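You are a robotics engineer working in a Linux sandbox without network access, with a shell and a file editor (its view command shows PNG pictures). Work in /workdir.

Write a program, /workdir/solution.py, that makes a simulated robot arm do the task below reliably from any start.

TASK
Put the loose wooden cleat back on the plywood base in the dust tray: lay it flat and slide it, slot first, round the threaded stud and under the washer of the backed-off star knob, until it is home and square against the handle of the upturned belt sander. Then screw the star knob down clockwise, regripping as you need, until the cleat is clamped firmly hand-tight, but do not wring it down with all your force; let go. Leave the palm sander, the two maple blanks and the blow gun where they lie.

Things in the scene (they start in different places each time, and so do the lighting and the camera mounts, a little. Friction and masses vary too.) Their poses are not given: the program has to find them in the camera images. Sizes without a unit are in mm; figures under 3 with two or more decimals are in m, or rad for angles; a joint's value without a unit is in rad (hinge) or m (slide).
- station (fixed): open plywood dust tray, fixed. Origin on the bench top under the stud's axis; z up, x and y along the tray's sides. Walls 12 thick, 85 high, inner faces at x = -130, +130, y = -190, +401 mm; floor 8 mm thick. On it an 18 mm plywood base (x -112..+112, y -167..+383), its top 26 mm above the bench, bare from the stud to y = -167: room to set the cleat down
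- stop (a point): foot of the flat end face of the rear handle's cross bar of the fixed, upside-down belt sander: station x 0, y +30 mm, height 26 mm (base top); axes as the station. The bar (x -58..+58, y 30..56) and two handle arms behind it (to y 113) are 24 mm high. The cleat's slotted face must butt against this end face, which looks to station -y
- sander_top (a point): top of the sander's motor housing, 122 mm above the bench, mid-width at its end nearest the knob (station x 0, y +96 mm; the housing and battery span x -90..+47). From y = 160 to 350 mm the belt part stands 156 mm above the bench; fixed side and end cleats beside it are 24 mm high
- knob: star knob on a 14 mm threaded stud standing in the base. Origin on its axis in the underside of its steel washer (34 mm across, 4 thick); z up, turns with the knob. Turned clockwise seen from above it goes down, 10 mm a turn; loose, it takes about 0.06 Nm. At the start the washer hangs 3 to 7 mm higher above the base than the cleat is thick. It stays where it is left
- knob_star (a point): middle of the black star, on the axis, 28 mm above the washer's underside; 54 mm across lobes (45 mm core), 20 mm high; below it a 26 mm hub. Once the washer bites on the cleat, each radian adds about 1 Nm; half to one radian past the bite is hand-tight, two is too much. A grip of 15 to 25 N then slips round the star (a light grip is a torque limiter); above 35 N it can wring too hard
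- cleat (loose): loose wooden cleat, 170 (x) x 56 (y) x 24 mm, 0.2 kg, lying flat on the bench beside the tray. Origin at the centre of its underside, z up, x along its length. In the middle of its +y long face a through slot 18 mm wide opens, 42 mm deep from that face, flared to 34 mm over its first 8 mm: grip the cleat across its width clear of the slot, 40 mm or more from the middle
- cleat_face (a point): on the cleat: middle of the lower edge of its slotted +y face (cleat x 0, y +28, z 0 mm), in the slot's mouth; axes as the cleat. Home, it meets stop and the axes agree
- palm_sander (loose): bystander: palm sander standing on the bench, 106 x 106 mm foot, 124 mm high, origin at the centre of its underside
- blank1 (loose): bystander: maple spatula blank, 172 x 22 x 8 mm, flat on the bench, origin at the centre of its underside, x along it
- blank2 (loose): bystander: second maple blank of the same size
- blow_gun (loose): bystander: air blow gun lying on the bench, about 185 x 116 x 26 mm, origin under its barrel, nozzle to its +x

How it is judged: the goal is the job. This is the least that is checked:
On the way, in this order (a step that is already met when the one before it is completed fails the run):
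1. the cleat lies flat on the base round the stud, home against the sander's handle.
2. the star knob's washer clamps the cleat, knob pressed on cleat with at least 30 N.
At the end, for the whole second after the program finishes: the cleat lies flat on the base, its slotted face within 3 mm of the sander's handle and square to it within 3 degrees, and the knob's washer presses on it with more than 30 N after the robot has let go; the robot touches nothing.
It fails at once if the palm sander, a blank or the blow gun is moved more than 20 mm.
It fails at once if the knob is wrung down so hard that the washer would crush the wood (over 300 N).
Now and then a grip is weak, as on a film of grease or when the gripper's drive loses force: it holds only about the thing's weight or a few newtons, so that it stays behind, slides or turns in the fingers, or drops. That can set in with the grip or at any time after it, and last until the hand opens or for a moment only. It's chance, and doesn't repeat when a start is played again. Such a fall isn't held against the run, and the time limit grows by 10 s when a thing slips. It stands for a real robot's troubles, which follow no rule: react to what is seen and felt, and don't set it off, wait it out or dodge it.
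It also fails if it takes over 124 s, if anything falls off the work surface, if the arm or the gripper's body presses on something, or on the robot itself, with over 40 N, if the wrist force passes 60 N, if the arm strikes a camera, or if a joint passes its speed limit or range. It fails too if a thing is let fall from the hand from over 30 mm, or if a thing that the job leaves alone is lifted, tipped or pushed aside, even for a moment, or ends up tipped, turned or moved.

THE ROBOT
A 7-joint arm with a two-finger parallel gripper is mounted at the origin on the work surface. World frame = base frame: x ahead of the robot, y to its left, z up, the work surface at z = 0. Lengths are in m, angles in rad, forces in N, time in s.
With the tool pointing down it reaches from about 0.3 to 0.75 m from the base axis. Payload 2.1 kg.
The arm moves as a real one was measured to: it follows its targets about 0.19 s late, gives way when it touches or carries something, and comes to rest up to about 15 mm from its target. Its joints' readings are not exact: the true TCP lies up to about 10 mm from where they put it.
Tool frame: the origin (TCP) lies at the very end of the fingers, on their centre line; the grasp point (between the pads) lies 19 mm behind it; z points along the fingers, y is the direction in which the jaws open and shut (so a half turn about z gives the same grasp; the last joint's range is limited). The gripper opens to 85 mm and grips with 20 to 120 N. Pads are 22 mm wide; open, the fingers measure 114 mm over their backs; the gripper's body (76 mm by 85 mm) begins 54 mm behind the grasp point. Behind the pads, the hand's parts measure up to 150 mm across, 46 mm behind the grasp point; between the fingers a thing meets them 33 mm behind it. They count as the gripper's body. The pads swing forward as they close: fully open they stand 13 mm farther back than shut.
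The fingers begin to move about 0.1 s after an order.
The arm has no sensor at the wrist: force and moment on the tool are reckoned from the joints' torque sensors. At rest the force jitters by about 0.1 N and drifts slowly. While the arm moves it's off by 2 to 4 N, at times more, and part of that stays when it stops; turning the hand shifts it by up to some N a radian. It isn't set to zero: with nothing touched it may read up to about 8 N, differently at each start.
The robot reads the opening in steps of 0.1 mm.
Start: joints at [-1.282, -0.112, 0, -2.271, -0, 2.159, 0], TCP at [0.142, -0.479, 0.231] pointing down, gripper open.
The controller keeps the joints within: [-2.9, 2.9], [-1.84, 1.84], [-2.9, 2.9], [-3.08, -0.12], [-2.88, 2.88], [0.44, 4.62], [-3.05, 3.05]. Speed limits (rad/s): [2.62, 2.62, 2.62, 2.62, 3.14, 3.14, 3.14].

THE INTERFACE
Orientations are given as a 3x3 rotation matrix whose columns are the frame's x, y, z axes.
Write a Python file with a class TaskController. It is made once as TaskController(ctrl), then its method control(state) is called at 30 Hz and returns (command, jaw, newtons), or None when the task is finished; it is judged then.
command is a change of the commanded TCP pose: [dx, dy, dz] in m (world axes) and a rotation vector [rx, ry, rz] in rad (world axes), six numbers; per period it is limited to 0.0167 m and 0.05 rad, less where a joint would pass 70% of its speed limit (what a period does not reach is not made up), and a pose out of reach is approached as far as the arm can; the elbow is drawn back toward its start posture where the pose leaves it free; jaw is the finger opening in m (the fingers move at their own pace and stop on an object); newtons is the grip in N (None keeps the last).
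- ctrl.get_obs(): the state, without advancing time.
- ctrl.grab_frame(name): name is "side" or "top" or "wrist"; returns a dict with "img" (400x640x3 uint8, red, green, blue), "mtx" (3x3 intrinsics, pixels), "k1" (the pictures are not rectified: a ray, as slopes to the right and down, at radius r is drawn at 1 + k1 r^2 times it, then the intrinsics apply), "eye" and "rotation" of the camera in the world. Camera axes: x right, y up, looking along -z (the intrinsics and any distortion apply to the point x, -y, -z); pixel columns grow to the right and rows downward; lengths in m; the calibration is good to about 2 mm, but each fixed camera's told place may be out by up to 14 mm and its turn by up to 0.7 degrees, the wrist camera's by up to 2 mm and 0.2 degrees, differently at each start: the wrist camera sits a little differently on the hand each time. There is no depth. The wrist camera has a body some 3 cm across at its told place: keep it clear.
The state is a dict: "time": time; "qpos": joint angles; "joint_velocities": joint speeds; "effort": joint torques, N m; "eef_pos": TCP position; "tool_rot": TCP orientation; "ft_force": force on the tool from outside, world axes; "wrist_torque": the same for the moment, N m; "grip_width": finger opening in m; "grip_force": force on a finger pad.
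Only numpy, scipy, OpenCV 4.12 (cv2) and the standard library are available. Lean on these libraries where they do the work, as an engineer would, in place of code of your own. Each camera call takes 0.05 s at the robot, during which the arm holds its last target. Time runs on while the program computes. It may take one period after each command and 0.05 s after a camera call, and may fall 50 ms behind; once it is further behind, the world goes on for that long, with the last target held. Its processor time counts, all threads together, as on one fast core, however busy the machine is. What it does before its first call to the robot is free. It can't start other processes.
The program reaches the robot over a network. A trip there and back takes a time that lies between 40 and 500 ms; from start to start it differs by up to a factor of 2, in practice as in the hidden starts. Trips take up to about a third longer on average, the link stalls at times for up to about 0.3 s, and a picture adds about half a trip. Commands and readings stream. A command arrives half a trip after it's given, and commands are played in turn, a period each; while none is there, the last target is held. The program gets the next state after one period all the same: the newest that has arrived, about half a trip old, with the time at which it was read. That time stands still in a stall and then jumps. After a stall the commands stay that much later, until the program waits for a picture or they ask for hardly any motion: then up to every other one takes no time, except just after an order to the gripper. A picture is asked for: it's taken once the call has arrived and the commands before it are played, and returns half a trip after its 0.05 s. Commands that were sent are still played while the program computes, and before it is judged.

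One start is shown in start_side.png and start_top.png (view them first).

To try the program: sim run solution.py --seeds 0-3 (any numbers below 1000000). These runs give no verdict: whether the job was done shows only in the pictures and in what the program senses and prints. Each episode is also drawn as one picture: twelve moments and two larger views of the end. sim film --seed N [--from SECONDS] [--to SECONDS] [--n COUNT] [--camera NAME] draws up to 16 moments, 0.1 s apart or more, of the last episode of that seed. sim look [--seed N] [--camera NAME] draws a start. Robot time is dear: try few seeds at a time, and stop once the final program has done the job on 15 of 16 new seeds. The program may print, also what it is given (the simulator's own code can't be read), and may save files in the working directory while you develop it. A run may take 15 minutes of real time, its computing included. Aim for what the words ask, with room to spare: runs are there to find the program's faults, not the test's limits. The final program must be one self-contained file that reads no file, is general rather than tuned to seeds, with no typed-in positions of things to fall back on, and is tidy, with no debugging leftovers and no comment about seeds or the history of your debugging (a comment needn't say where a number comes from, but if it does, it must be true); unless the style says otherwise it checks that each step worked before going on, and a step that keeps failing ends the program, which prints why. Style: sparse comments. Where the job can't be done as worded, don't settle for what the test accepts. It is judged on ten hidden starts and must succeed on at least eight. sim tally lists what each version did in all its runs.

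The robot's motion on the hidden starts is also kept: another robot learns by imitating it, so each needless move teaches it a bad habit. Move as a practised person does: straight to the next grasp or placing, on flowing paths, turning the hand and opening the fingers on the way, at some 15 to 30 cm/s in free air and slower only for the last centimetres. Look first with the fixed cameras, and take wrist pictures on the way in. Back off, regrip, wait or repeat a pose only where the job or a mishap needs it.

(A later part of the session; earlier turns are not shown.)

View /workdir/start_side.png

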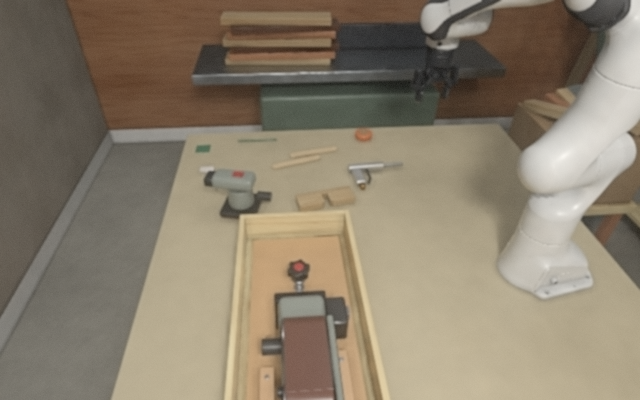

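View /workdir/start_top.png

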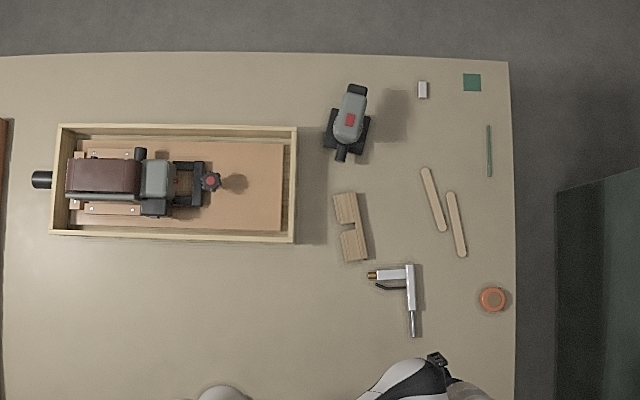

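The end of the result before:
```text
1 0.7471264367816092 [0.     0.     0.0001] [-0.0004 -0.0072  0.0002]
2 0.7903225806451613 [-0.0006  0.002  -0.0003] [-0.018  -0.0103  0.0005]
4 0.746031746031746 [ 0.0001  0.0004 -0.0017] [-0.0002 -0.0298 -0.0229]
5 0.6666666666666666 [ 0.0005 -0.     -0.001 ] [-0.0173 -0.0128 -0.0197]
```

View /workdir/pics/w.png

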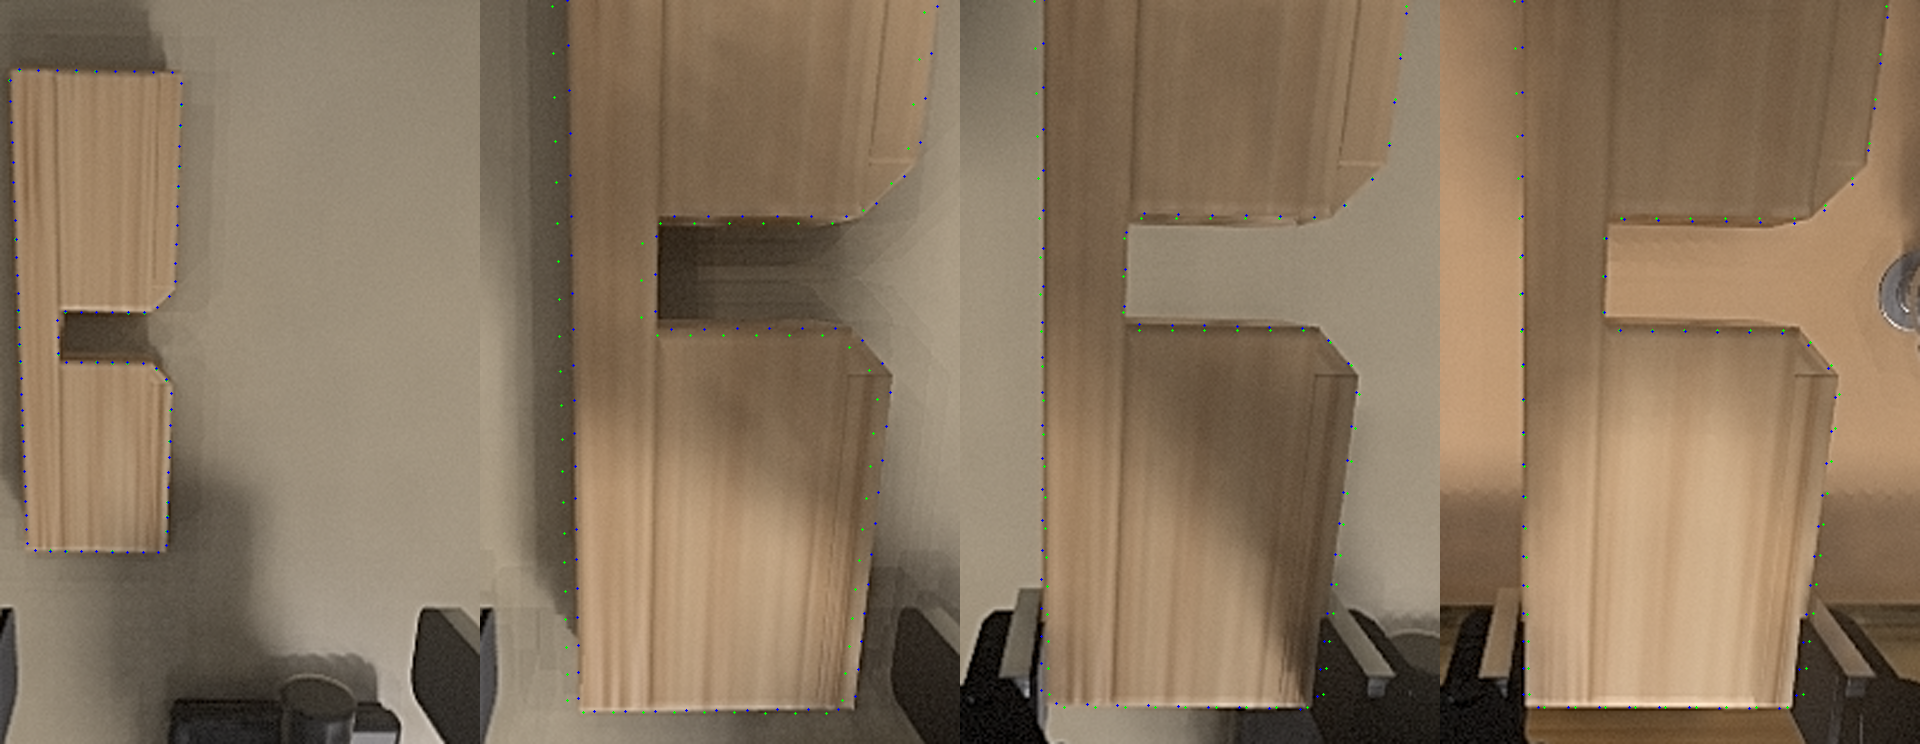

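```bash
cd /workdir; cat > solution.py <<'E'
"""Slide the cleat round the stud against the sander's handle and screw the star knob down on it."""
from collections import deque
from typing import NamedTuple

import cv2
import numpy as np
from scipy.optimize import least_squares
from scipy.spatial.transform import Rotation

cv2.setNumThreads(1)
RATE = 30

# Station frame
BASE_Z, RIM_Z, THICK = 0.026, 0.085, 0.024
STAR_Z = BASE_Z + THICK + 0.005 + 0.028
CAP_Z = STAR_Z + 0.010
HOME_Y = 0.030 - 0.028
PITCH = 0.010 / (2 * np.pi)
LOBE = np.pi / 3

# Cleat frame
CLEAT = np.array([(-85, -28), (85, -28), (85, 28), (17, 28), (9, 20), (9, -14),
                  (-9, -14), (-9, 20), (-17, 28), (-85, 28)]) / 1000
END_GRIP, MIN_END_GRIP = 0.076, 0.0715  # the front finger has to pass the handle's cross bar

# Tool frame
CAMERA_POS = np.array([-0.0764, 0.0194, -0.1415])
CAMERA_ROT = Rotation.from_rotvec([2.0567, -2.0568, -0.3152]).as_matrix()
FLANGE, LINK7 = 0.173, 0.280
DOWN = np.diag([1.0, -1.0, -1.0])

# Arm
LINKS = [(0, 0.333, 0), (0, 0, -1), (0, 0.316, 1), (0.0825, 0, 1),
         (-0.0825, 0.384, -1), (0, 0, 1), (0.088, 0, 1)]
JOINT_FRICTION = np.array([0.62, 1.0, 0.8, 1.0, 0.9, 0.53, 0.33])
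JOINT_STIFFNESS = np.diag([40.0, 30, 50, 25, 35, 25, 10])
TOOL_STIFFNESS = np.diag([850.0] * 3 + [13.5] * 3)
TWIST_STIFFNESS = 22.0
ELBOW_PULL = 0.032

FAST, NEAR, SLOW, TURN = 0.28, 0.15, 0.05, 1.4
OPEN, CLEAT_GRIP, LIGHT_GRIP = 0.080, 70, 20
LOOK_Z, CARRY_Z, SEARCH_Z = 0.135, 0.112, 0.22
WRIST_RANGE = 2.88
HAND_TIGHT = 0.75
TRIES = 5


class Mishap(Exception):
    """A step did not work and may be tried again."""


class Failure(Exception):
    """The job cannot go on."""


def rot_z(yaw):
    c, s = np.cos(yaw), np.sin(yaw)
    return np.array([[c, -s, 0], [s, c, 0], [0, 0, 1]])


def wrap(angle, period=2 * np.pi):
    return (angle + period / 2) % period - period / 2


def skew(v):
    return np.cross(np.eye(3), v)


class Pose(NamedTuple):
    pos: np.ndarray
    rot: np.ndarray

    @classmethod
    def flat(cls, x, y, z, yaw=0.0):
        return cls(np.array([x, y, z], float), rot_z(yaw))

    @property
    def yaw(self):
        return np.arctan2(self.rot[1, 0], self.rot[0, 0])

    def at(self, points):
        return self.pos + np.asarray(points) @ self.rot.T

    def local(self, points):
        return (points - self.pos) @ self.rot

    def times(self, other):
        return Pose(self.at(other.pos), self.rot @ other.rot)

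    def inverse(self):
        return Pose(-self.pos @ self.rot, self.rot.T)

    def error_to(self, other):
        return np.r_[other.pos - self.pos, Rotation.from_matrix(other.rot @ self.rot.T).as_rotvec()]

    def shifted(self, twist):
        return Pose(self.pos + twist[:3], Rotation.from_rotvec(twist[3:]).as_matrix() @ self.rot)


# ---------------------------------------------------------------- edge models: rows of (point, tangent)

def rectangle(x0, x1, y0, y1):
    return np.array([(x0, y0), (x1, y0), (x1, y1), (x0, y1)])


def box(x0, x1, y0, y1, z0, z1):
    return np.array([(x, y, z) for x in (x0, x1) for y in (y0, y1) for z in (z0, z1)])


def ring(radius, count=24):
    angle = np.arange(count) * 2 * np.pi / count
    return np.c_[radius * np.cos(angle), radius * np.sin(angle)]


def outline(corners, z, step):
    rows = []
    for a, b in zip(corners, np.roll(corners, -1, axis=0)):
        length = np.linalg.norm(b - a)
        count = max(1, round(length / step))
        rows += [(*(a + (b - a) * (i + 0.5) / count), z, *((b - a) / length), 0) for i in range(count)]
    return np.array(rows)


def rim_edges(step):
    return np.vstack([outline(rectangle(-0.13 - t, 0.13 + t, -0.19 - t, 0.401 + t), RIM_Z, step) for t in (0, 0.012)])


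def station_edges():
    base = outline(rectangle(-0.112, 0.112, -0.167, 0.383), BASE_Z, 0.008)
    bar = outline(rectangle(-0.0575, 0.0575, 0.030, 0.0555), BASE_Z + THICK - 0.0005, 0.004)
    bar = bar[(bar[:, 1] > 0.031) & ((np.abs(bar[:, 0]) < 0.035) | (bar[:, 1] < 0.055))]
    edges = np.vstack([rim_edges(0.012), base, bar, outline(ring(0.012), CAP_Z, 1)])
    return edges[edges[:, 1] < 0.1]


def cleat_edges(eye):
    """The top outline, and the lower edges of the outer faces that look toward the eye."""
    foot = outline(CLEAT, 0, 0.005)
    facing = (np.cross(foot[:, 3:], [0, 0, 1]) * (eye - foot[:, :3])).sum(1) > 0.015
    outer = (np.abs(foot[:, 0]) > 0.02) | (foot[:, 1] < -0.02)
    return np.vstack([outline(CLEAT, THICK, 0.005), foot[facing & outer]])


def star_edges():
    from_lobe = wrap(np.arange(72) * 2 * np.pi / 72, LOBE)
    radius = np.maximum(0.0225, 0.027 - 0.085 * from_lobe ** 2)
    return outline(ring(radius, 72), CAP_Z - 0.002, 1)


RIM, STATION, STAR = rim_edges(0.04), station_edges(), star_edges()
CLEAT_TOP = outline(CLEAT, THICK, 0.014)
CLEAT_BODY = box(-0.087, 0.087, -0.03, 0.03, 0, THICK)
KNOB_BODY = np.vstack([np.c_[ring(r), np.full(24, z)] for r, z in ((0.018, 0.05), (0.028, 0.072), (0.028, CAP_Z))])


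def grid(pose, *axes):
    """Rows of (x, y, z, yaw) round a pose; each axis is (half range, step)."""
    offsets = np.meshgrid(*[np.arange(-reach, reach + step / 2, step) for reach, step in axes])
    return np.r_[pose.pos, pose.yaw] + np.stack(offsets, -1).reshape(-1, 4)


def sample(image, pixels):
    return cv2.remap(image, pixels.astype(np.float32), None, cv2.INTER_LINEAR)


class View:
    """One calibrated picture, and the means to find edge models in it."""

    def __init__(self, frame):
        self.camera = Pose(np.array(frame["eye"]), np.array(frame["rotation"]))
        self.mtx, self.k1 = np.array(frame["mtx"]), frame["k1"]
        r, g, b = cv2.split(cv2.log(cv2.GaussianBlur(frame["img"].astype(np.float32), (0, 0), 0.8) + 8))
        self.redness = r - g
        self.colour = cv2.merge([g, 4 * (r - g), 2 * (g - b)])
        dx, dy = (cv2.Sobel(self.colour, -1, *order, scale=0.25) for order in ((1, 0), (0, 1)))
        xx, xy, yy = (cv2.transform(t, np.ones((1, 3))) for t in (dx * dx, dx * dy, dy * dy))
        self.direction = cv2.merge([(xx - yy) / (xx + yy + 0.01), 2 * xy / (xx + yy + 0.01)])
        self.clear = np.zeros(g.shape, np.uint8)
        self.clear[4:-4, 4:-4] = 1

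    @property
    def tool(self):
        return self.camera.times(Pose(CAMERA_POS, CAMERA_ROT).inverse())

    def project(self, points):
        c = self.camera.local(points)
        xy = c[..., :2] * [1, -1] / np.maximum(-c[..., 2:], 1e-3)
        xy = xy * (1 + self.k1 * np.minimum(xy[..., :1] ** 2 + xy[..., 1:] ** 2, 2))
        return xy * np.diag(self.mtx)[:2] + self.mtx[:2, 2]

    def on_plane(self, pixels, z):
        pixels = np.reshape(pixels, (-1, 1, 2)).astype(float)
        xy = cv2.undistortPoints(pixels, self.mtx, np.array([self.k1, 0, 0, 0]))[:, 0]
        rays = np.c_[xy * [1, -1], -np.ones(len(xy))] @ self.camera.rot.T
        return self.camera.pos + rays * (z - self.camera.pos[2]) / rays[:, 2:]

    def without(self, *bodies):
        """A mask of the pixels that these convex bodies do not hide."""
        mask = self.clear.copy()
        for points in bodies:
            cv2.fillConvexPoly(mask, cv2.convexHull(self.project(points).astype(np.int32)), 0)
        return mask

    def hide_hand(self, width):
        half = width / 2
        parts = [box(-0.02, 0.02, -0.08, 0.08, -0.09, -0.06)]
        for side in (-1, 1):
            parts += [box(-0.013, 0.013, side * half, side * (half + 0.012), -0.05, -0.003),
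                      box(-0.02, 0.02, side * (half - 0.008), side * 0.08, -0.08, -0.045)]
        self.clear = self.without(*(self.tool.at(part) for part in parts))

    def search(self, edges, candidates, mask, blur=1.5):
        """The candidate (x, y, z, yaw) whose edges are best borne out."""
        field = cv2.GaussianBlur(self.direction * mask[..., None], (0, 0), blur)
        best = (-np.inf, None)
        for yaw in np.unique(candidates[:, 3]):
            places = candidates[candidates[:, 3] == yaw, :3]
            points, tangents = edges[:, :3] @ rot_z(yaw).T, edges[:, 3:] @ rot_z(yaw).T
            middle = points + places.mean(0)
            along = self.project(middle + 1e-3 * tangents) - self.project(middle)
            double = 2 * np.arctan2(along[:, 1], along[:, 0])
            seen = sample(field, self.project(points + places[:, None]))
            score = -(seen[..., 0] @ np.cos(double) + seen[..., 1] @ np.sin(double))
            if score.max() > best[0]:
                best = (score.max(), Pose.flat(*places[score.argmax()], yaw))
        return best[1]

    def fit(self, edges, start, sigma, mask, reaches=(5, 3, 2)):
        """Refine a pose. Also gives the share of visible edge found, in the worse of the model's two directions."""
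        x = np.zeros(6)
        for reach in reaches:
            pose = start.shifted(x * sigma)
            pixels = self.project(pose.at(edges[:, :3]))
            visible = sample(mask, pixels[None])[0] > 0
            if visible.sum() < 20:
                return start, 0.0
            model, pixels = edges[visible], pixels[visible]
            along = self.project(pose.at(model[:, :3] + 1e-3 * model[:, 3:])) - pixels
            along /= np.linalg.norm(along, axis=1, keepdims=True)
            normal = along[:, ::-1] * [1, -1]
            offset, found = self.nearest_edges(pixels, along, normal, reach)

            def misses(x):
                moved = self.project(start.shifted(x * sigma).at(model[:, :3])) - pixels
                return (moved * normal).sum(1) - offset

            def residuals(x, scale=0.3 * reach):
                miss = misses(x)[found] / scale
                return np.r_[scale * miss / np.sqrt(np.hypot(1, miss)), x]

            x = least_squares(residuals, x, method="lm", max_nfev=50).x
        good = found & (np.abs(misses(x)) < 1.2)
        lengthwise = np.abs(model[:, 3]) > 0.7
        return start.shifted(x * sigma), min(good[part].sum() / max(part.sum(), 6) for part in (lengthwise, ~lengthwise))

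    def nearest_edges(self, pixels, along, normal, reach):
        steps = np.arange(-reach - 1.5, reach + 1.6, 0.5)
        lines = pixels[:, None] + steps[:, None] * normal[:, None]
        colour = sum(sample(self.colour, lines + shift * along[:, None]) for shift in (-2, 0, 2)) / 3
        slope, steps = np.linalg.norm(colour[:, 4:] - colour[:, :-4], axis=2), steps[2:-2]
        peak = (slope * np.exp(-0.5 * (steps / reach) ** 2))[:, 1:-1].argmax(1) + 1
        before, top, after = (slope[np.arange(len(peak)), peak + i] for i in (-1, 0, 1))
        found = (top >= before) & (top >= after) & (top > 0.04)
        return steps[peak] + found * 0.25 * (before - after) / np.minimum(before - 2 * top + after, -1e-6), found


# ---------------------------------------------------------------- finding things

def find_station(view):
    """The knob's red cap is the red spot that has the tray's rim round it."""
    spot = cv2.GaussianBlur(view.redness, (0, 0), 2.5) - cv2.GaussianBlur(view.redness, (0, 0), 6)
    rows, cols = np.nonzero(spot == cv2.dilate(spot, np.ones((15, 15))))
    caps = view.on_plane(np.c_[cols, rows][np.argsort(-spot[rows, cols])[:5]], CAP_Z)
    candidates = np.array([(x, y, 0, yaw) for x, y, _ in caps for yaw in np.radians(np.arange(-180, 180, 1.5))])
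    start = view.search(RIM, candidates, view.clear)
    return view.fit(RIM, start, [0.002, 0.002, 0.002, 0.002, 0.002, 0.05], view.clear, (3, 2))


def find_cleat_on_bench(view, station):
    """The cleat is the blob of its size that is redder than the bench, or None."""
    mask = view.without(station.at(box(-0.146, 0.146, -0.206, 0.417, 0, RIM_Z)))
    wood = (view.redness > np.median(view.redness[mask > 0]) + 0.045) * mask
    best = (0.045, None)
    for contour in cv2.findContours(wood, cv2.RETR_EXTERNAL, cv2.CHAIN_APPROX_NONE)[0]:
        if len(contour) > 80:
            centre, size, angle = cv2.minAreaRect(view.on_plane(contour, THICK)[:, :2].astype(np.float32))
            misfit = abs(max(size) - 0.175) + 1.5 * abs(min(size) - 0.061)
            if misfit < best[0]:
                best = (misfit, Pose.flat(*centre, station.pos[2], np.radians(angle + 90 * (size[0] < size[1]))))
    if best[1] is None:
        return None
    near = grid(best[1], (0.008, 0.002), (0.008, 0.002), (0, 1), (0.06, 0.03))
    return view.search(CLEAT_TOP, np.vstack([near, near + [0, 0, 0, np.pi]]), view.clear, 1.0)


def find_grey_things(view):
    """Points on the palm sander and the blow gun, at the height where the fingers would meet them."""
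    grey = (view.redness < np.median(view.redness) - 0.035).astype(np.uint8)
    rows, cols = np.nonzero(cv2.morphologyEx(grey, cv2.MORPH_OPEN, np.ones((3, 3))))
    return view.on_plane(np.c_[cols, rows], 0.05)


def fit_cleat(view, candidates, mask, blur=1.5):
    start = view.search(CLEAT_TOP, candidates, mask, blur)
    sigma = [0.01, 0.01, 0.005, 0.003, 0.003, 0.1]
    return view.fit(cleat_edges(start.local(view.camera.pos)), start, sigma, mask)


def fit_station(view, guess, mask, reach):
    near = grid(guess, (reach, 0.002), (reach, 0.002), (reach / 3, reach / 3), (0.012, 0.012))
    start = view.search(STATION[::2], near, mask)
    return view.fit(STATION, start, [0.005, 0.005, 0.005, 0.003, 0.003, 0.02], mask, (4, 3, 2))


def lobe_yaw(view, station):
    turns = grid(station, (0, 1), (0, 1), (0.002, 0.001), (LOBE / 2, 0.03))
    return view.search(STAR, turns, view.clear, 1.0).yaw


# ---------------------------------------------------------------- the arm

def kinematics(q):
    """TCP pose, Jacobian at the TCP and Jacobian at the flange."""
    frame, frames = np.eye(4), []
    for (a, d, sa), angle in zip(LINKS, q):
        ca, c, s = 1 - abs(sa), np.cos(angle), np.sin(angle)
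        frame = frame @ [[c, -s, 0, a], [s * ca, c * ca, -sa, -d * sa], [s * sa, c * sa, ca, d * ca], [0, 0, 0, 1]]
        frames.append(frame)
    axes, origins = np.array(frames)[:, :3, 2], np.array(frames)[:, :3, 3]
    tcp = Pose(origins[-1] + LINK7 * axes[-1], frame[:3, :3])
    return tcp, *(np.vstack([np.cross(axes, point - origins).T, axes.T]) for point in (tcp.pos, tcp.at([0, 0, -FLANGE])))


class Servo:
    """Turns wanted poses into commands, leading each joint by what its friction holds back."""

    def __init__(self, state):
        self.q = np.array(state["qpos"], float)
        self.sent = Pose(np.array(state["eef_pos"]), np.array(state["tool_rot"]))
        self.drag, self.lead = np.zeros(7), np.zeros(6)

    def command(self, wanted):
        tcp, jacobian, at_flange = kinematics(self.q)
        inverse = np.linalg.pinv(jacobian)
        step = inverse @ tcp.error_to(wanted) - ELBOW_PULL * self.q[2] * (np.eye(7) - inverse @ jacobian)[:, 2]
        self.q += step
        self.drag = np.clip(self.drag + step / 0.002, -1, 1)
        stiffness = JOINT_STIFFNESS + at_flange.T @ TOOL_STIFFNESS @ at_flange
        self.lead += 0.3 * (jacobian @ np.linalg.solve(stiffness, JOINT_FRICTION * self.drag) - self.lead)
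        command = self.sent.error_to(wanted.shifted(self.lead))
        for part, limit in ((command[:3], 0.016), (command[3:], 0.049)):
            part *= limit / max(np.linalg.norm(part), limit)
        self.sent = self.sent.shifted(command)
        return command


class Feel:
    """Wrist readings in tool axes. Their error acts like a force on a lever, which is learnt in free air."""

    def __init__(self):
        self.recent, self.free = deque(maxlen=5), []

    def read(self, state, in_free_air):
        rot = np.array(state["tool_rot"])
        self.recent.append(np.r_[state["ft_force"] @ rot, state["wrist_torque"] @ rot])
        if in_free_air:
            self.free.append(self.recent[-1])

    @property
    def wrench(self):
        return np.mean(self.recent, axis=0)

    def lever(self):
        free = np.array(self.free)
        free -= 0.7 * free.mean(0)
        return np.linalg.lstsq(np.vstack([-skew(f) for f in free[:, :3]]), free[:, 3:].ravel(), rcond=None)[0]

    def twist_weights(self):
        """Weights on the wrench that best give the true moment about the tool's axis while a knob is held."""
        error = np.vstack([np.eye(3), skew(self.lever())]) * 3.0
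        contact = np.vstack([np.eye(3), skew([0, 0, FLANGE - 0.019])]) * 1.5
        cov = error @ error.T + contact @ contact.T + np.diag([0.1, 0.1, 0.1, 0.12, 0.12, 0.03]) ** 2
        return np.r_[-np.linalg.solve(cov[:5, :5], cov[:5, 5]), 1]


def smooth_path(start, legs):
    """One (x, y, z, yaw) a period along straight legs of (pos, yaw, speed), with the corners rounded."""
    points, times = [start], [0.0]
    for pos, yaw, speed in legs:
        point = np.r_[pos, yaw]
        change = point - points[-1]
        times.append(times[-1] + max(np.linalg.norm(change[:3]) / speed, abs(change[3]) / TURN, 1e-3))
        points.append(point)
    window = np.hanning(15)[1:-1]
    ticks = np.arange(1 - len(window), times[-1] * RATE + len(window)) / RATE
    return np.column_stack([np.convolve(np.interp(ticks, times, axis), window / window.sum(), "valid")
                            for axis in np.transpose(points)])[1:]


# ---------------------------------------------------------------- the job

class TaskController:
    def __init__(self, ctrl):
        self.ctrl, self.state = ctrl, ctrl.get_obs()
        self.servo, self.feel = Servo(self.state), Feel()
        self.pos, self.yaw = self.servo.sent.pos.copy(), self.servo.sent.yaw
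        self.jaw, self.newtons = OPEN, CLEAT_GRIP
        self.in_free_air = True
        self.station = self.cleat = self.grey = self.held = self.lobe = None
        self.aligned = False
        self.steps = self.job()

    def control(self, state):
        self.state = state
        self.feel.read(state, self.in_free_air)
        try:
            next(self.steps)
        except StopIteration:
            return None
        except Failure as failure:
            print(f"Stopped: {failure}")
            return None
        return self.servo.command(Pose(self.pos, rot_z(self.yaw) @ DOWN)), self.jaw, self.newtons

    def job(self):
        self.survey()
        yield from self.retry(self.place_cleat, self.set_cleat_down)
        yield from self.retry(self.screw_down, self.regrip_knob)
        yield from self.leave()

    def retry(self, step, recover):
        for _ in range(TRIES):
            try:
                return (yield from step())
            except Mishap as mishap:
                print(f"{self.state['time']:.1f} s: {mishap}")
                yield from recover()
        raise Failure(f"{step.__name__} failed {TRIES} times")

    # motion

    @property
    def tcp(self):
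        return Pose(np.array(self.state["eef_pos"]), np.array(self.state["tool_rot"]))

    def move(self, *legs, watch=None):
        for point in smooth_path(np.r_[self.pos, self.yaw], legs):
            self.pos, self.yaw = point[:3], point[3]
            yield
            if watch:
                watch()

    def wait(self, done, seconds):
        for _ in range(round(seconds * RATE)):
            if done():
                return True
            yield
        return False

    def settle(self, at_least=0.2):
        yield from self.wait(lambda: False, at_least)
        yield from self.wait(lambda: np.abs(self.state["joint_velocities"]).max() < 0.03, 1.5)

    def close(self, newtons, narrowest, widest):
        self.jaw, self.newtons, self.in_free_air = narrowest - 0.01, newtons, False
        width = lambda: self.state["grip_width"]
        yield from self.wait(lambda: self.state["grip_force"] > 0.5 * newtons or width() < narrowest, 1.6)
        if not narrowest < width() < widest or self.state["grip_force"] < 0.5 * newtons:
            raise Mishap(f"no firm grip ({1000 * width():.1f} mm, {self.state['grip_force']:.0f} N)")

    def release(self):
        self.jaw, self.held = OPEN, None
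        if not (yield from self.wait(lambda: self.state["grip_width"] > 0.062, 2.5)):
            raise Failure("the fingers do not open")

    def hand_yaw(self, pos, yaw):
        """The same heading, counted so that the last joint stays within its range."""
        bearing = np.arctan2(pos[1], pos[0])
        return bearing + wrap(yaw - bearing)

    def rise(self, z):
        """A leg straight up to a height, or none if the hand is there already."""
        return [(np.r_[self.pos[:2], z], self.yaw, FAST)] if self.pos[2] < z else []

    # looking

    def survey(self):
        view = View(self.ctrl.grab_frame("top"))
        self.station, support = find_station(view)
        if support < 0.4:
            raise Failure("the tray is not in the top picture")
        self.cleat, self.grey = find_cleat_on_bench(view, self.station), find_grey_things(view)
        if self.cleat is None:
            raise Failure("the cleat is not in the top picture")

    def wrist_view(self):
        view = View(self.ctrl.grab_frame("wrist"))
        view.hide_hand(self.state["grip_width"])
        return view

    def in_tray(self, pos):
        x, y, _ = self.station.local(pos)
        return abs(x) < 0.136 and -0.196 < y < 0.407

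    def refit_cleat(self, view, reach, turn):
        near = grid(self.cleat, (reach, 0.003), (reach, 0.003), (0.005, 0.005), (turn, 0.035))
        return fit_cleat(view, near, view.without(self.station.at(KNOB_BODY)))

    def refit_station(self, view, cleat, reach):
        station, support = fit_station(view, self.station, view.without(cleat.at(CLEAT_BODY)), reach)
        if support < 0.4:
            raise Failure("the tray is not where it was seen before")
        return Pose.flat(*station.pos, station.yaw)

    def look_at_cleat(self):
        above = np.r_[self.cleat.at([0.06, 0, 0])[:2], LOOK_Z]
        yield from self.move(*self.rise(CARRY_Z), (above, self.hand_yaw(above, self.cleat.yaw), FAST))
        cleat, support = self.refit_cleat(self.wrist_view(), 0.045, 0.07)
        if support < 0.55:
            self.cleat = None
            raise Mishap("the cleat is not where it was expected")
        if not self.aligned:
            # The top camera's error is much the same for everything it saw.
            error = cleat.pos - self.cleat.pos
            self.station = Pose(self.station.pos + error, self.station.rot)
            self.grey, self.aligned = self.grey + error, True
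        self.cleat = Pose.flat(*cleat.pos, cleat.yaw)

    def search_for_cleat(self):
        above = np.r_[self.tcp.pos[:2], SEARCH_Z]
        yield from self.move((above, self.station.yaw, FAST))
        view = self.wrist_view()
        mask = view.without(self.station.at(KNOB_BODY))
        bare = self.station.times(Pose.flat(0, -0.08, BASE_Z))
        found = [fit_cleat(view, grid(bare, (0.07, 0.005), (0.085, 0.005), (0, 1), (np.pi, 0.07)), mask, 2.0)]
        blob = find_cleat_on_bench(view, self.station)
        if blob is not None:
            found.append(fit_cleat(view, grid(blob, (0.006, 0.002), (0.006, 0.002), (0, 1), (0, 1)), mask))
        cleat, support = max(found, key=lambda fit: fit[1])
        if support < 0.55:
            raise Failure("the cleat is not to be seen lying flat")
        self.cleat = cleat

    def look_at_hold(self, view):
        start = view.tool.times(self.held)
        sigma = [0.003, 0.003, 0.002, 0.005, 0.02, 0.03]
        cleat, support = view.fit(cleat_edges(start.local(view.camera.pos)), start, sigma,
                                  view.without(self.station.at(KNOB_BODY)), (8, 5, 3, 2))
        if support < 0.5 or np.linalg.norm(start.error_to(cleat)[3:5]) > 0.06:
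            raise Mishap("the cleat has slipped in the fingers")
        self.held = view.tool.inverse().times(cleat)
        return cleat

    def check_home(self, view):
        cleat, support = self.refit_cleat(view, 0.012, 0.07)
        seen = self.refit_station(view, cleat, 0.006)
        lying = seen.inverse().times(cleat)
        gap = 0.030 - lying.at([0, 0.028, 0])[1]
        self.cleat = Pose.flat(*cleat.pos, cleat.yaw)
        if support < 0.5 or gap > 0.002 or abs(lying.yaw) > np.radians(2):
            raise Mishap(f"the cleat is not home (gap {1000 * gap:.1f} mm, {np.degrees(lying.yaw):.1f} deg)")
        return seen

    # the cleat

    def place_cleat(self):
        if self.cleat is None:
            yield from self.search_for_cleat()
        yield from self.look_at_cleat()
        yield from self.grasp_cleat(self.free_grip())
        lying = self.station.inverse().times(self.cleat)
        if self.in_tray(self.cleat.pos) and abs(lying.yaw) < 0.5:
            self.look_at_hold(self.wrist_view())
            legs = self.line_up(lying)
        else:
            yield from self.carry()
            legs = [self.cleat_leg(0, -0.072, BASE_Z + 0.018, NEAR), self.cleat_leg(0, -0.064, BASE_Z, SLOW)]
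        if self.held.inverse().pos[0] < MIN_END_GRIP:
            yield from self.shift_grip(legs)
            legs = []
        yield from self.slide_home(legs)
        yield from self.look_at_knob()

    def free_grip(self):
        """The place nearest the cleat's end where the hand clears the bystanders and the tray's walls."""
        grey = self.cleat.local(self.grey)
        walls = self.cleat.local(self.station.at(rim_edges(0.005)[:, :3]))
        on_base = self.in_tray(self.cleat.pos)
        for grip in (END_GRIP, 0.062, 0.052, 0.042):
            inside = lambda points, x, y: np.any((np.abs(points[:, 0] - grip) < x) & (np.abs(points[:, 1]) < y))
            if on_base and not inside(walls, 0.023, 0.06):
                return grip
            if not (on_base or inside(grey, 0.027, 0.062) or inside(walls, 0.023, 0.076) or inside(walls, 0.041, 0.045)):
                return grip
        raise Failure("there is no room for the fingers round the cleat")

    def grasp_cleat(self, grip):
        target = self.cleat.at([grip, 0, 0])
        yaw = self.hand_yaw(target, self.cleat.yaw)
        legs = [(target + [0, 0, z], yaw, speed) for z, speed in ((0.08, 0.2), (0.012, NEAR), (0, SLOW))]
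        yield from self.move(*(leg for leg in legs if leg[0][2] < self.pos[2] + 0.006))
        yield from self.close(CLEAT_GRIP, 0.051, 0.059)
        self.held = Pose(np.array([-grip, 0, 0]), DOWN)

    def cleat_leg(self, x, y, z, speed, yaw=0.0):
        """The leg that brings the held cleat to a place in the station."""
        hand = self.held.inverse()
        cleat = self.station.times(Pose.flat(x, y, z, yaw))
        pos = cleat.at([hand.pos[0], hand.pos[1], 0])
        return pos, self.hand_yaw(pos, cleat.yaw + hand.yaw), speed

    def watch_hold(self):
        if self.state["grip_width"] < 0.05:
            self.cleat = self.held = None
            raise Mishap("the cleat has left the fingers")

    def carry(self):
        hover = self.cleat_leg(0, -0.082, CARRY_Z - 0.005, FAST)
        lift = np.r_[self.pos[:2], self.station.pos[2] + CARRY_Z - 0.03]
        heading = (hover[0] - lift) * [1, 1, 0]
        top = lift + 0.025 * heading / max(np.linalg.norm(heading), 0.025) + [0, 0, 0.034]
        yield from self.move((lift, self.yaw, 0.2), (top, self.yaw, 0.22), hover, watch=self.watch_hold)
        view = self.wrist_view()
        yield
        self.watch_hold()
        self.station = self.refit_station(view, self.look_at_hold(view), 0.012)
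        self.lobe = lobe_yaw(view, self.station)

    def line_up(self, lying):
        """Legs that drag a cleat lying on the base in front of the stud, unless its slot is round it already."""
        stud = lying.local(np.zeros(3))
        if abs(stud[0]) < 0.008 and stud[1] < 0.04:
            return []
        return [self.cleat_leg(lying.pos[0], min(lying.pos[1], -0.065), BASE_Z, 0.08, lying.yaw),
                self.cleat_leg(0, -0.064, BASE_Z, 0.08)]

    def shift_grip(self, legs):
        yield from self.move(*legs, watch=self.watch_hold)
        yield from self.settle()
        cleat = self.tcp.times(self.held)
        self.cleat = Pose.flat(*cleat.pos[:2], self.station.pos[2] + BASE_Z, cleat.yaw)
        yield from self.release()
        yield from self.grasp_cleat(END_GRIP)
        self.look_at_hold(self.wrist_view())

    def slide_home(self, legs):
        start = self.feel.wrench

        def watch():
            self.watch_hold()
            if np.linalg.norm((self.feel.wrench - start)[:3]) > 18:
                raise Mishap("the cleat jams")

        # The far end leads a little, so that the push on the near end squares the cleat up.
        z, lead = BASE_Z - 0.003, -0.015
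        y = self.station.local(self.tcp.times(self.held).pos)[1]
        stages = [(-0.052, SLOW), (-0.008, SLOW), (HOME_Y + 0.008, 0.035)]
        legs = legs + [self.cleat_leg(0, to, z, speed, lead) for to, speed in stages if legs or to > min(y, 0)]
        yield from self.move(*legs, watch=watch)
        yield from self.settle(0.3)
        watch()
        cleat = self.tcp.times(self.held)
        self.cleat = Pose.flat(*cleat.pos[:2], self.station.pos[2] + BASE_Z, cleat.yaw)
        short = HOME_Y - self.station.local(cleat.pos)[1]
        if short > 0.006:
            raise Mishap(f"the cleat stopped {1000 * short:.0f} mm short")
        yield from self.release()

    def set_cleat_down(self):
        if self.held is not None:
            self.newtons = LIGHT_GRIP
            if self.in_tray(self.pos):
                here = self.station.inverse().times(self.tcp.times(self.held))
                if here.pos[2] > BASE_Z + 0.02:
                    here = Pose.flat(0, -0.09, BASE_Z)
                x, y, _ = here.pos
                self.cleat = self.station.times(Pose.flat(x, y, BASE_Z, here.yaw))
            target = self.cleat.at([self.held.inverse().pos[0], 0, 0.002])
            yaw = self.hand_yaw(target, self.cleat.yaw)
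            yield from self.move((np.r_[target[:2], self.pos[2]], yaw, NEAR), (target, yaw, 0.1))
        yield from self.release()

    # the knob

    def star_yaw(self, near):
        """The hand's yaw nearest to a given one at which each pad lies across two lobes."""
        return near + wrap(self.lobe - near, LOBE)

    def look_at_knob(self):
        bearing = np.arctan2(self.station.pos[1], self.station.pos[0])
        wound = bearing + WRIST_RANGE - LOBE / 2
        yaw = wound if self.lobe is None else self.star_yaw(wound)
        self.pos = (self.pos + self.tcp.pos) / 2
        yield from self.move(*self.rise(self.station.pos[2] + CAP_Z + 0.012), (self.station.at([0, 0, 0.115]), yaw, FAST),
                             watch=self.note_free_air)
        view = self.wrist_view()
        seen = self.check_home(view)
        self.lobe = lobe_yaw(view, seen)
        # Seen from two opposite sides, the wrist camera's own offset cancels.
        self.station = Pose((self.station.pos + seen.pos) / 2, self.station.rot)

    def note_free_air(self):
        self.in_free_air = self.tcp.pos[2] > CAP_Z

    def screw_down(self):
        bearing = np.arctan2(self.station.pos[1], self.station.pos[0])
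        yaw = self.star_yaw(min(self.yaw, bearing + WRIST_RANGE - LOBE / 2 + 0.1))
        target = self.station.at([0, 0, STAR_Z - 0.019])
        yield from self.move((target + [0, 0, 0.035], yaw, NEAR), (target, yaw, 0.1))
        yield from self.close(LIGHT_GRIP, 0.044, 0.057)
        yield from self.turn_knob(bearing - WRIST_RANGE)

    def turn_knob(self, last_yaw):
        weights, first_yaw, first_z = self.feel.twist_weights(), self.yaw, self.pos[2]
        width, squeeze = self.state["grip_width"], self.state["grip_force"]
        angles, moments = [], []
        hand, speed, goal, still = self.yaw, 0.0, last_yaw, 0
        biting = False
        while True:
            hand += wrap(self.tcp.yaw - hand)
            if self.state["grip_force"] < 6 or self.state["grip_width"] > width + 0.002:
                raise Mishap("the fingers slip round the star")
            width = min(width, self.state["grip_width"])
            angles.append(first_yaw - hand)
            moments.append(-weights @ self.feel.wrench)
            turned = np.array(angles)
            earlier = (turned <= max(turned[-1] - 0.6, turned[0])) & (turned >= turned[-1] - 1.2)
            torque = moments[-1] - np.median(np.array(moments)[earlier]) if earlier.any() else 0.0
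            if not biting and torque > 0.35:
                biting, goal = True, max(last_yaw, min(self.yaw, hand - (HAND_TIGHT - torque)))
            if self.state["grip_force"] > squeeze + 8:
                biting, goal = True, self.yaw

            # The order never runs far ahead of the hand, however late the readings are.
            allowed = min(1.1, 5 * (0.7 - (hand - self.yaw)), np.sqrt(8 * max(self.yaw - goal, 0)))
            speed = max(0.0, min(allowed, speed + 0.12))
            self.yaw = max(self.yaw - speed / RATE, goal)
            self.pos = np.r_[self.pos[:2] + 0.04 * (self.tcp.pos - self.pos)[:2], first_z + PITCH * (self.yaw - first_yaw)]

            at_rest = self.yaw <= goal and abs(self.state["joint_velocities"][6]) < 0.02 and hand - self.yaw < 0.12
            still = still + 1 if at_rest else 0
            if still >= 4:
                # At rest the wrist's spring gives the torque a second way.
                held = TWIST_STIFFNESS * (hand - self.yaw)
                if held > 0.5:
                    print(f"Knob turned {angles[-1]:.2f} rad, to {held:.2f} Nm")
                    return
                if goal <= last_yaw:
                    raise Mishap("the wrist is at the end of its turn")
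                biting = held > 0.25
                goal = max(last_yaw, self.yaw - (HAND_TIGHT - held)) if biting else last_yaw
                still = 0
            yield

    def regrip_knob(self):
        self.lobe = None
        yield from self.release()
        try:
            yield from self.look_at_knob()
        except Mishap as mishap:
            raise Failure(mishap) from None

    def leave(self):
        yield from self.release()
        yield from self.move(*self.rise(LOOK_Z))
        try:
            self.check_home(self.wrist_view())
        except Mishap as mishap:
            raise Failure(mishap) from None
        print("Done: the cleat is home and clamped")
E
cat > t3.py <<'E'
from solution import *
import pickle,glob,time
np.set_printoptions(precision=4,suppress=True,linewidth=170)
P=lambda p:np.r_[p.pos,Rotation.from_matrix(p.rot).as_rotvec()]
for i in range(12):
    d=pickle.load(open(glob.glob(f'data/s{i}_*')[0],'rb'));t=time.time();v=View(d['top'])
    S,q=find_station(v);C=find_cleat_on_bench(v,S);g=C.local(find_grey_things(v));g=g[(abs(g[:,1])<.062)&(g[:,0]>0)]
    print(i,P(S)[[0,1,2,5]],round(q,2),P(C)[[0,1,5]],g[:,0].min().round(3),round(time.time()-t,2))
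L,F,I=pickle.load(open('data/ex2.pkl','rb'))
S=Pose.flat(*I['S'],I['sy']);v=View(F[0][2]);C=find_cleat_on_bench(v,find_station(v)[0])
def V(k,w):
    v=View(F[k][2]);v.hide_hand(w);return v
t=time.time();v=V(1,.085);c,q=fit_cleat(v,grid(C,(.045,.003),(.045,.003),(.005,.005),(.07,.035)),v.clear);print(P(c),q,time.time()-t)
ims=[]
def draw(k,v,mask,*items):
    im=F[k][2]['img'][...,::-1].copy();im[mask==0]//=2;im=cv2.resize(im,None,fx=1.5,fy=1.5,interpolation=cv2.INTER_CUBIC)
    for p,e in items:
        for u in v.project(p.at(e[:,:3])): cv2.circle(im,tuple(((u+.5)*1.5).astype(int)),1,(0,255,0),-1)
    ims.append(im)
for k in (3,4,5,6,7,8):
    t=time.time();v=V(k,.054);st=v.tool.times(Pose(np.array([-.075,0,0]),DOWN))
    c,q=v.fit(cleat_edges(st.local(v.camera.pos)),st,[0.003, 0.003, 0.002, 0.005, 0.02, 0.03],v.without(S.at(KNOB_BODY)),(8,5,3,2));print(k,st.error_to(c),q)
    if k in(5,6):
        m=v.without(c.at(CLEAT_BODY));s,q=fit_station(v,S.shifted(np.array([.006,-.005,.002,0,0,.01])),m,.012);l=lobe_yaw(v,s);print('  st',P(s),q,l,time.time()-t);draw(k,v,m,(s,STATION),(c,CLEAT_TOP),(Pose.flat(*s.pos,l),STAR))
for k in (10,14):
    t=time.time();v=V(k,.085);m=v.without(S.at(KNOB_BODY));c,q=fit_cleat(v,grid(S.times(Pose.flat(0,0,BASE_Z)),(.012,.003),(.012,.003),(.005,.005),(.07,.035)),m)
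    s,q2=fit_station(v,S,v.without(c.at(CLEAT_BODY)),.006);l=lobe_yaw(v,s);print(k,P(s),q2,P(s.inverse().times(c)),q,l,time.time()-t);draw(k,v,m,(s,STATION),(c,CLEAT_TOP),(Pose.flat(*s.pos,l),STAR))
cv2.imwrite('pics/w.png',np.vstack([np.hstack(ims[:2]),np.hstack(ims[2:])]))
f=Feel()
for l in L: f.read(l,l['time']<8 or 26<l['time']<35)
w=f.twist_weights();print(f.lever(),w)
for l in L[::12]:
    if l['time']>35: R=l['tool_rot'];print(round(l['time'],1),round(-w@np.r_[l['ft_force']@R,l['wrist_torque']@R],2),round(l['wrist_torque'][2],2),round(wrap(np.arctan2(R[1,0],R[0,0])-np.arctan2(l['cR'][1,0],l['cR'][0,0])),3),end=' | ')
E
OMP_NUM_THREADS=1 python3 t3.py
```

View /workdir/pics/w.png

```text
0 [ 0.5927  0.0509  0.0005 -0.2031] 0.75 [ 0.5344 -0.2894  0.2367] 0.128 0.33
1 [ 0.5607  0.1145 -0.0006  0.1781] 0.68 [ 0.4778 -0.3297 -0.0757] 0.168 0.35
2 [ 0.5649  0.0555  0.0024 -0.1646] 0.46 [ 0.5233 -0.3095 -0.4538] 0.159 0.21
3 [ 0.5385  0.038  -0.0008  0.0334] 0.77 [ 0.4736 -0.3576 -0.3288] 0.372 0.21
4 [ 0.5991  0.0661 -0.0021 -0.1736] 0.38 [ 0.4994 -0.3499 -0.3355] 0.328 0.14
5 [ 0.5955  0.0854 -0.002  -0.0964] 0.35 [ 0.4676 -0.3521 -0.4607] 0.433 0.15
6 [ 0.5685  0.0504 -0.0018 -0.0431] 0.65 [ 0.5359 -0.3274 -0.1635] 0.137 0.15
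7 [ 0.5779  0.091  -0.0017 -0.1031] 0.81 [ 0.4871 -0.2971  0.3246] 0.15 0.13
8 [0.5601 0.0925 0.0002 0.1087] 0.85 [ 0.5317 -0.3595 -0.1261] 0.111 0.13
9 [ 0.6154  0.056  -0.0014  0.1054] 0.73 [ 0.5335 -0.2829  0.4203] 0.121 0.1
10 [ 0.6077  0.046  -0.0012 -0.1473] 0.69 [ 0.5018 -0.3791  0.3428] 0.181 0.1
11 [ 0.5243  0.0646 -0.0017 -0.1836] 0.81 [ 0.4606 -0.2881 -0.3548] 0.17 0.12
[ 0.4916 -0.3597  0.0042 -0.0001 -0.0007 -0.0979] 0.7777777777777778 0.12685346603393555
3 [-0.0001  0.0003 -0.0036 -0.0005 -0.0071 -0.0218] 0.42857142857142855
4 [ 0.0001  0.0003 -0.0046 -0.0006 -0.0138 -0.0209] 0.6428571428571429
5 [ 0.0008  0.0004 -0.0042 -0.0009 -0.0086 -0.0179] 0.5
  st [ 0.5793  0.0888  0.0015 -0.0017 -0.0012  0.1686] 0.5512820512820513 0.2749839875855328 0.14698410034179688
6 [-0.0003  0.0004 -0.0044 -0.0008  0.0017 -0.0142] 0.35714285714285715
  st [ 0.5777  0.0894  0.0022 -0.0007  0.0002  0.1665] 0.11764705882352941 0.2728983905839107 0.13838815689086914
7 [ 0.0001  0.0003 -0.0041 -0.0005 -0.0128 -0.0246] 0.6428571428571429
8 [0. 0. 0. 0. 0. 0.] 0.0
10 [ 0.5779  0.0923  0.0029 -0.0018 -0.0028  0.1717] 0.6938775510204082 [ 0.0018  0.0022  0.0279  0.002   0.0023 -0.014 ] 0.9069767441860465 0.27808903658978035 0.13013696670532227
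14 [ 0.5767  0.0902  0.0033 -0.0007 -0.0001  0.1726] 0.84375 [ 0.0014  0.0038  0.0283  0.0006 -0.0002 -0.0162] 0.9069767441860465 0.579005471299343 0.12040877342224121
[0.0788 0.0233 0.0236] [ 0.0246 -0.0834 -0.     -0.4102 -0.121   1.    ]
35.2 0.05 0.28 -0.005 | 35.6 0.18 0.36 -0.006 | 36.0 0.07 0.33 -0.005 | 36.9 0.06 0.35 0.224 | 37.3 0.2 0.33 0.368 | 37.7 0.14 0.43 0.39 | 38.1 -0.04 0.38 0.385 | 38.5 -0.15 0.5 0.42 | 38.9 -0.26 0.5 0.392 | 39.3 -0.31 0.56 0.42 | 39.7 -0.36 0.57 0.501 | 40.1 -0.32 0.53 0.516 | 40.5 -0.29 0.54 0.506 | 40.9 -0.29 0.44 0.506 | 41.3 -0.25 0.44 0.506 | 41.7 -0.16 0.31 0.507 | 42.1 0.2 0.63 0.534 | 42.5 0.8 1.02 0.54 | 42.9 1.26 1.3 0.55 | 43.3 1.07 1.0 0.589 | 43.7 0.19 0.46 0.543 | 44.1 1.78 1.83 0.567 | 44.5 1.84 1.89 0.583 | 44.9 2.23 2.3 0.367 | 45.3 2.12 2.12 0.15 | 46.4 2.6 2.45 0.11 | 46.8 0.04 0.04 0.049 | 47.2 0.04 0.08 0.011 | 47.6 0.05 0.13 0.008 | 48.0 0.06 0.06 0.008 | 48.4 0.04 0.11 0.009 | 48.7 0.05 0.06 0.008 |
```

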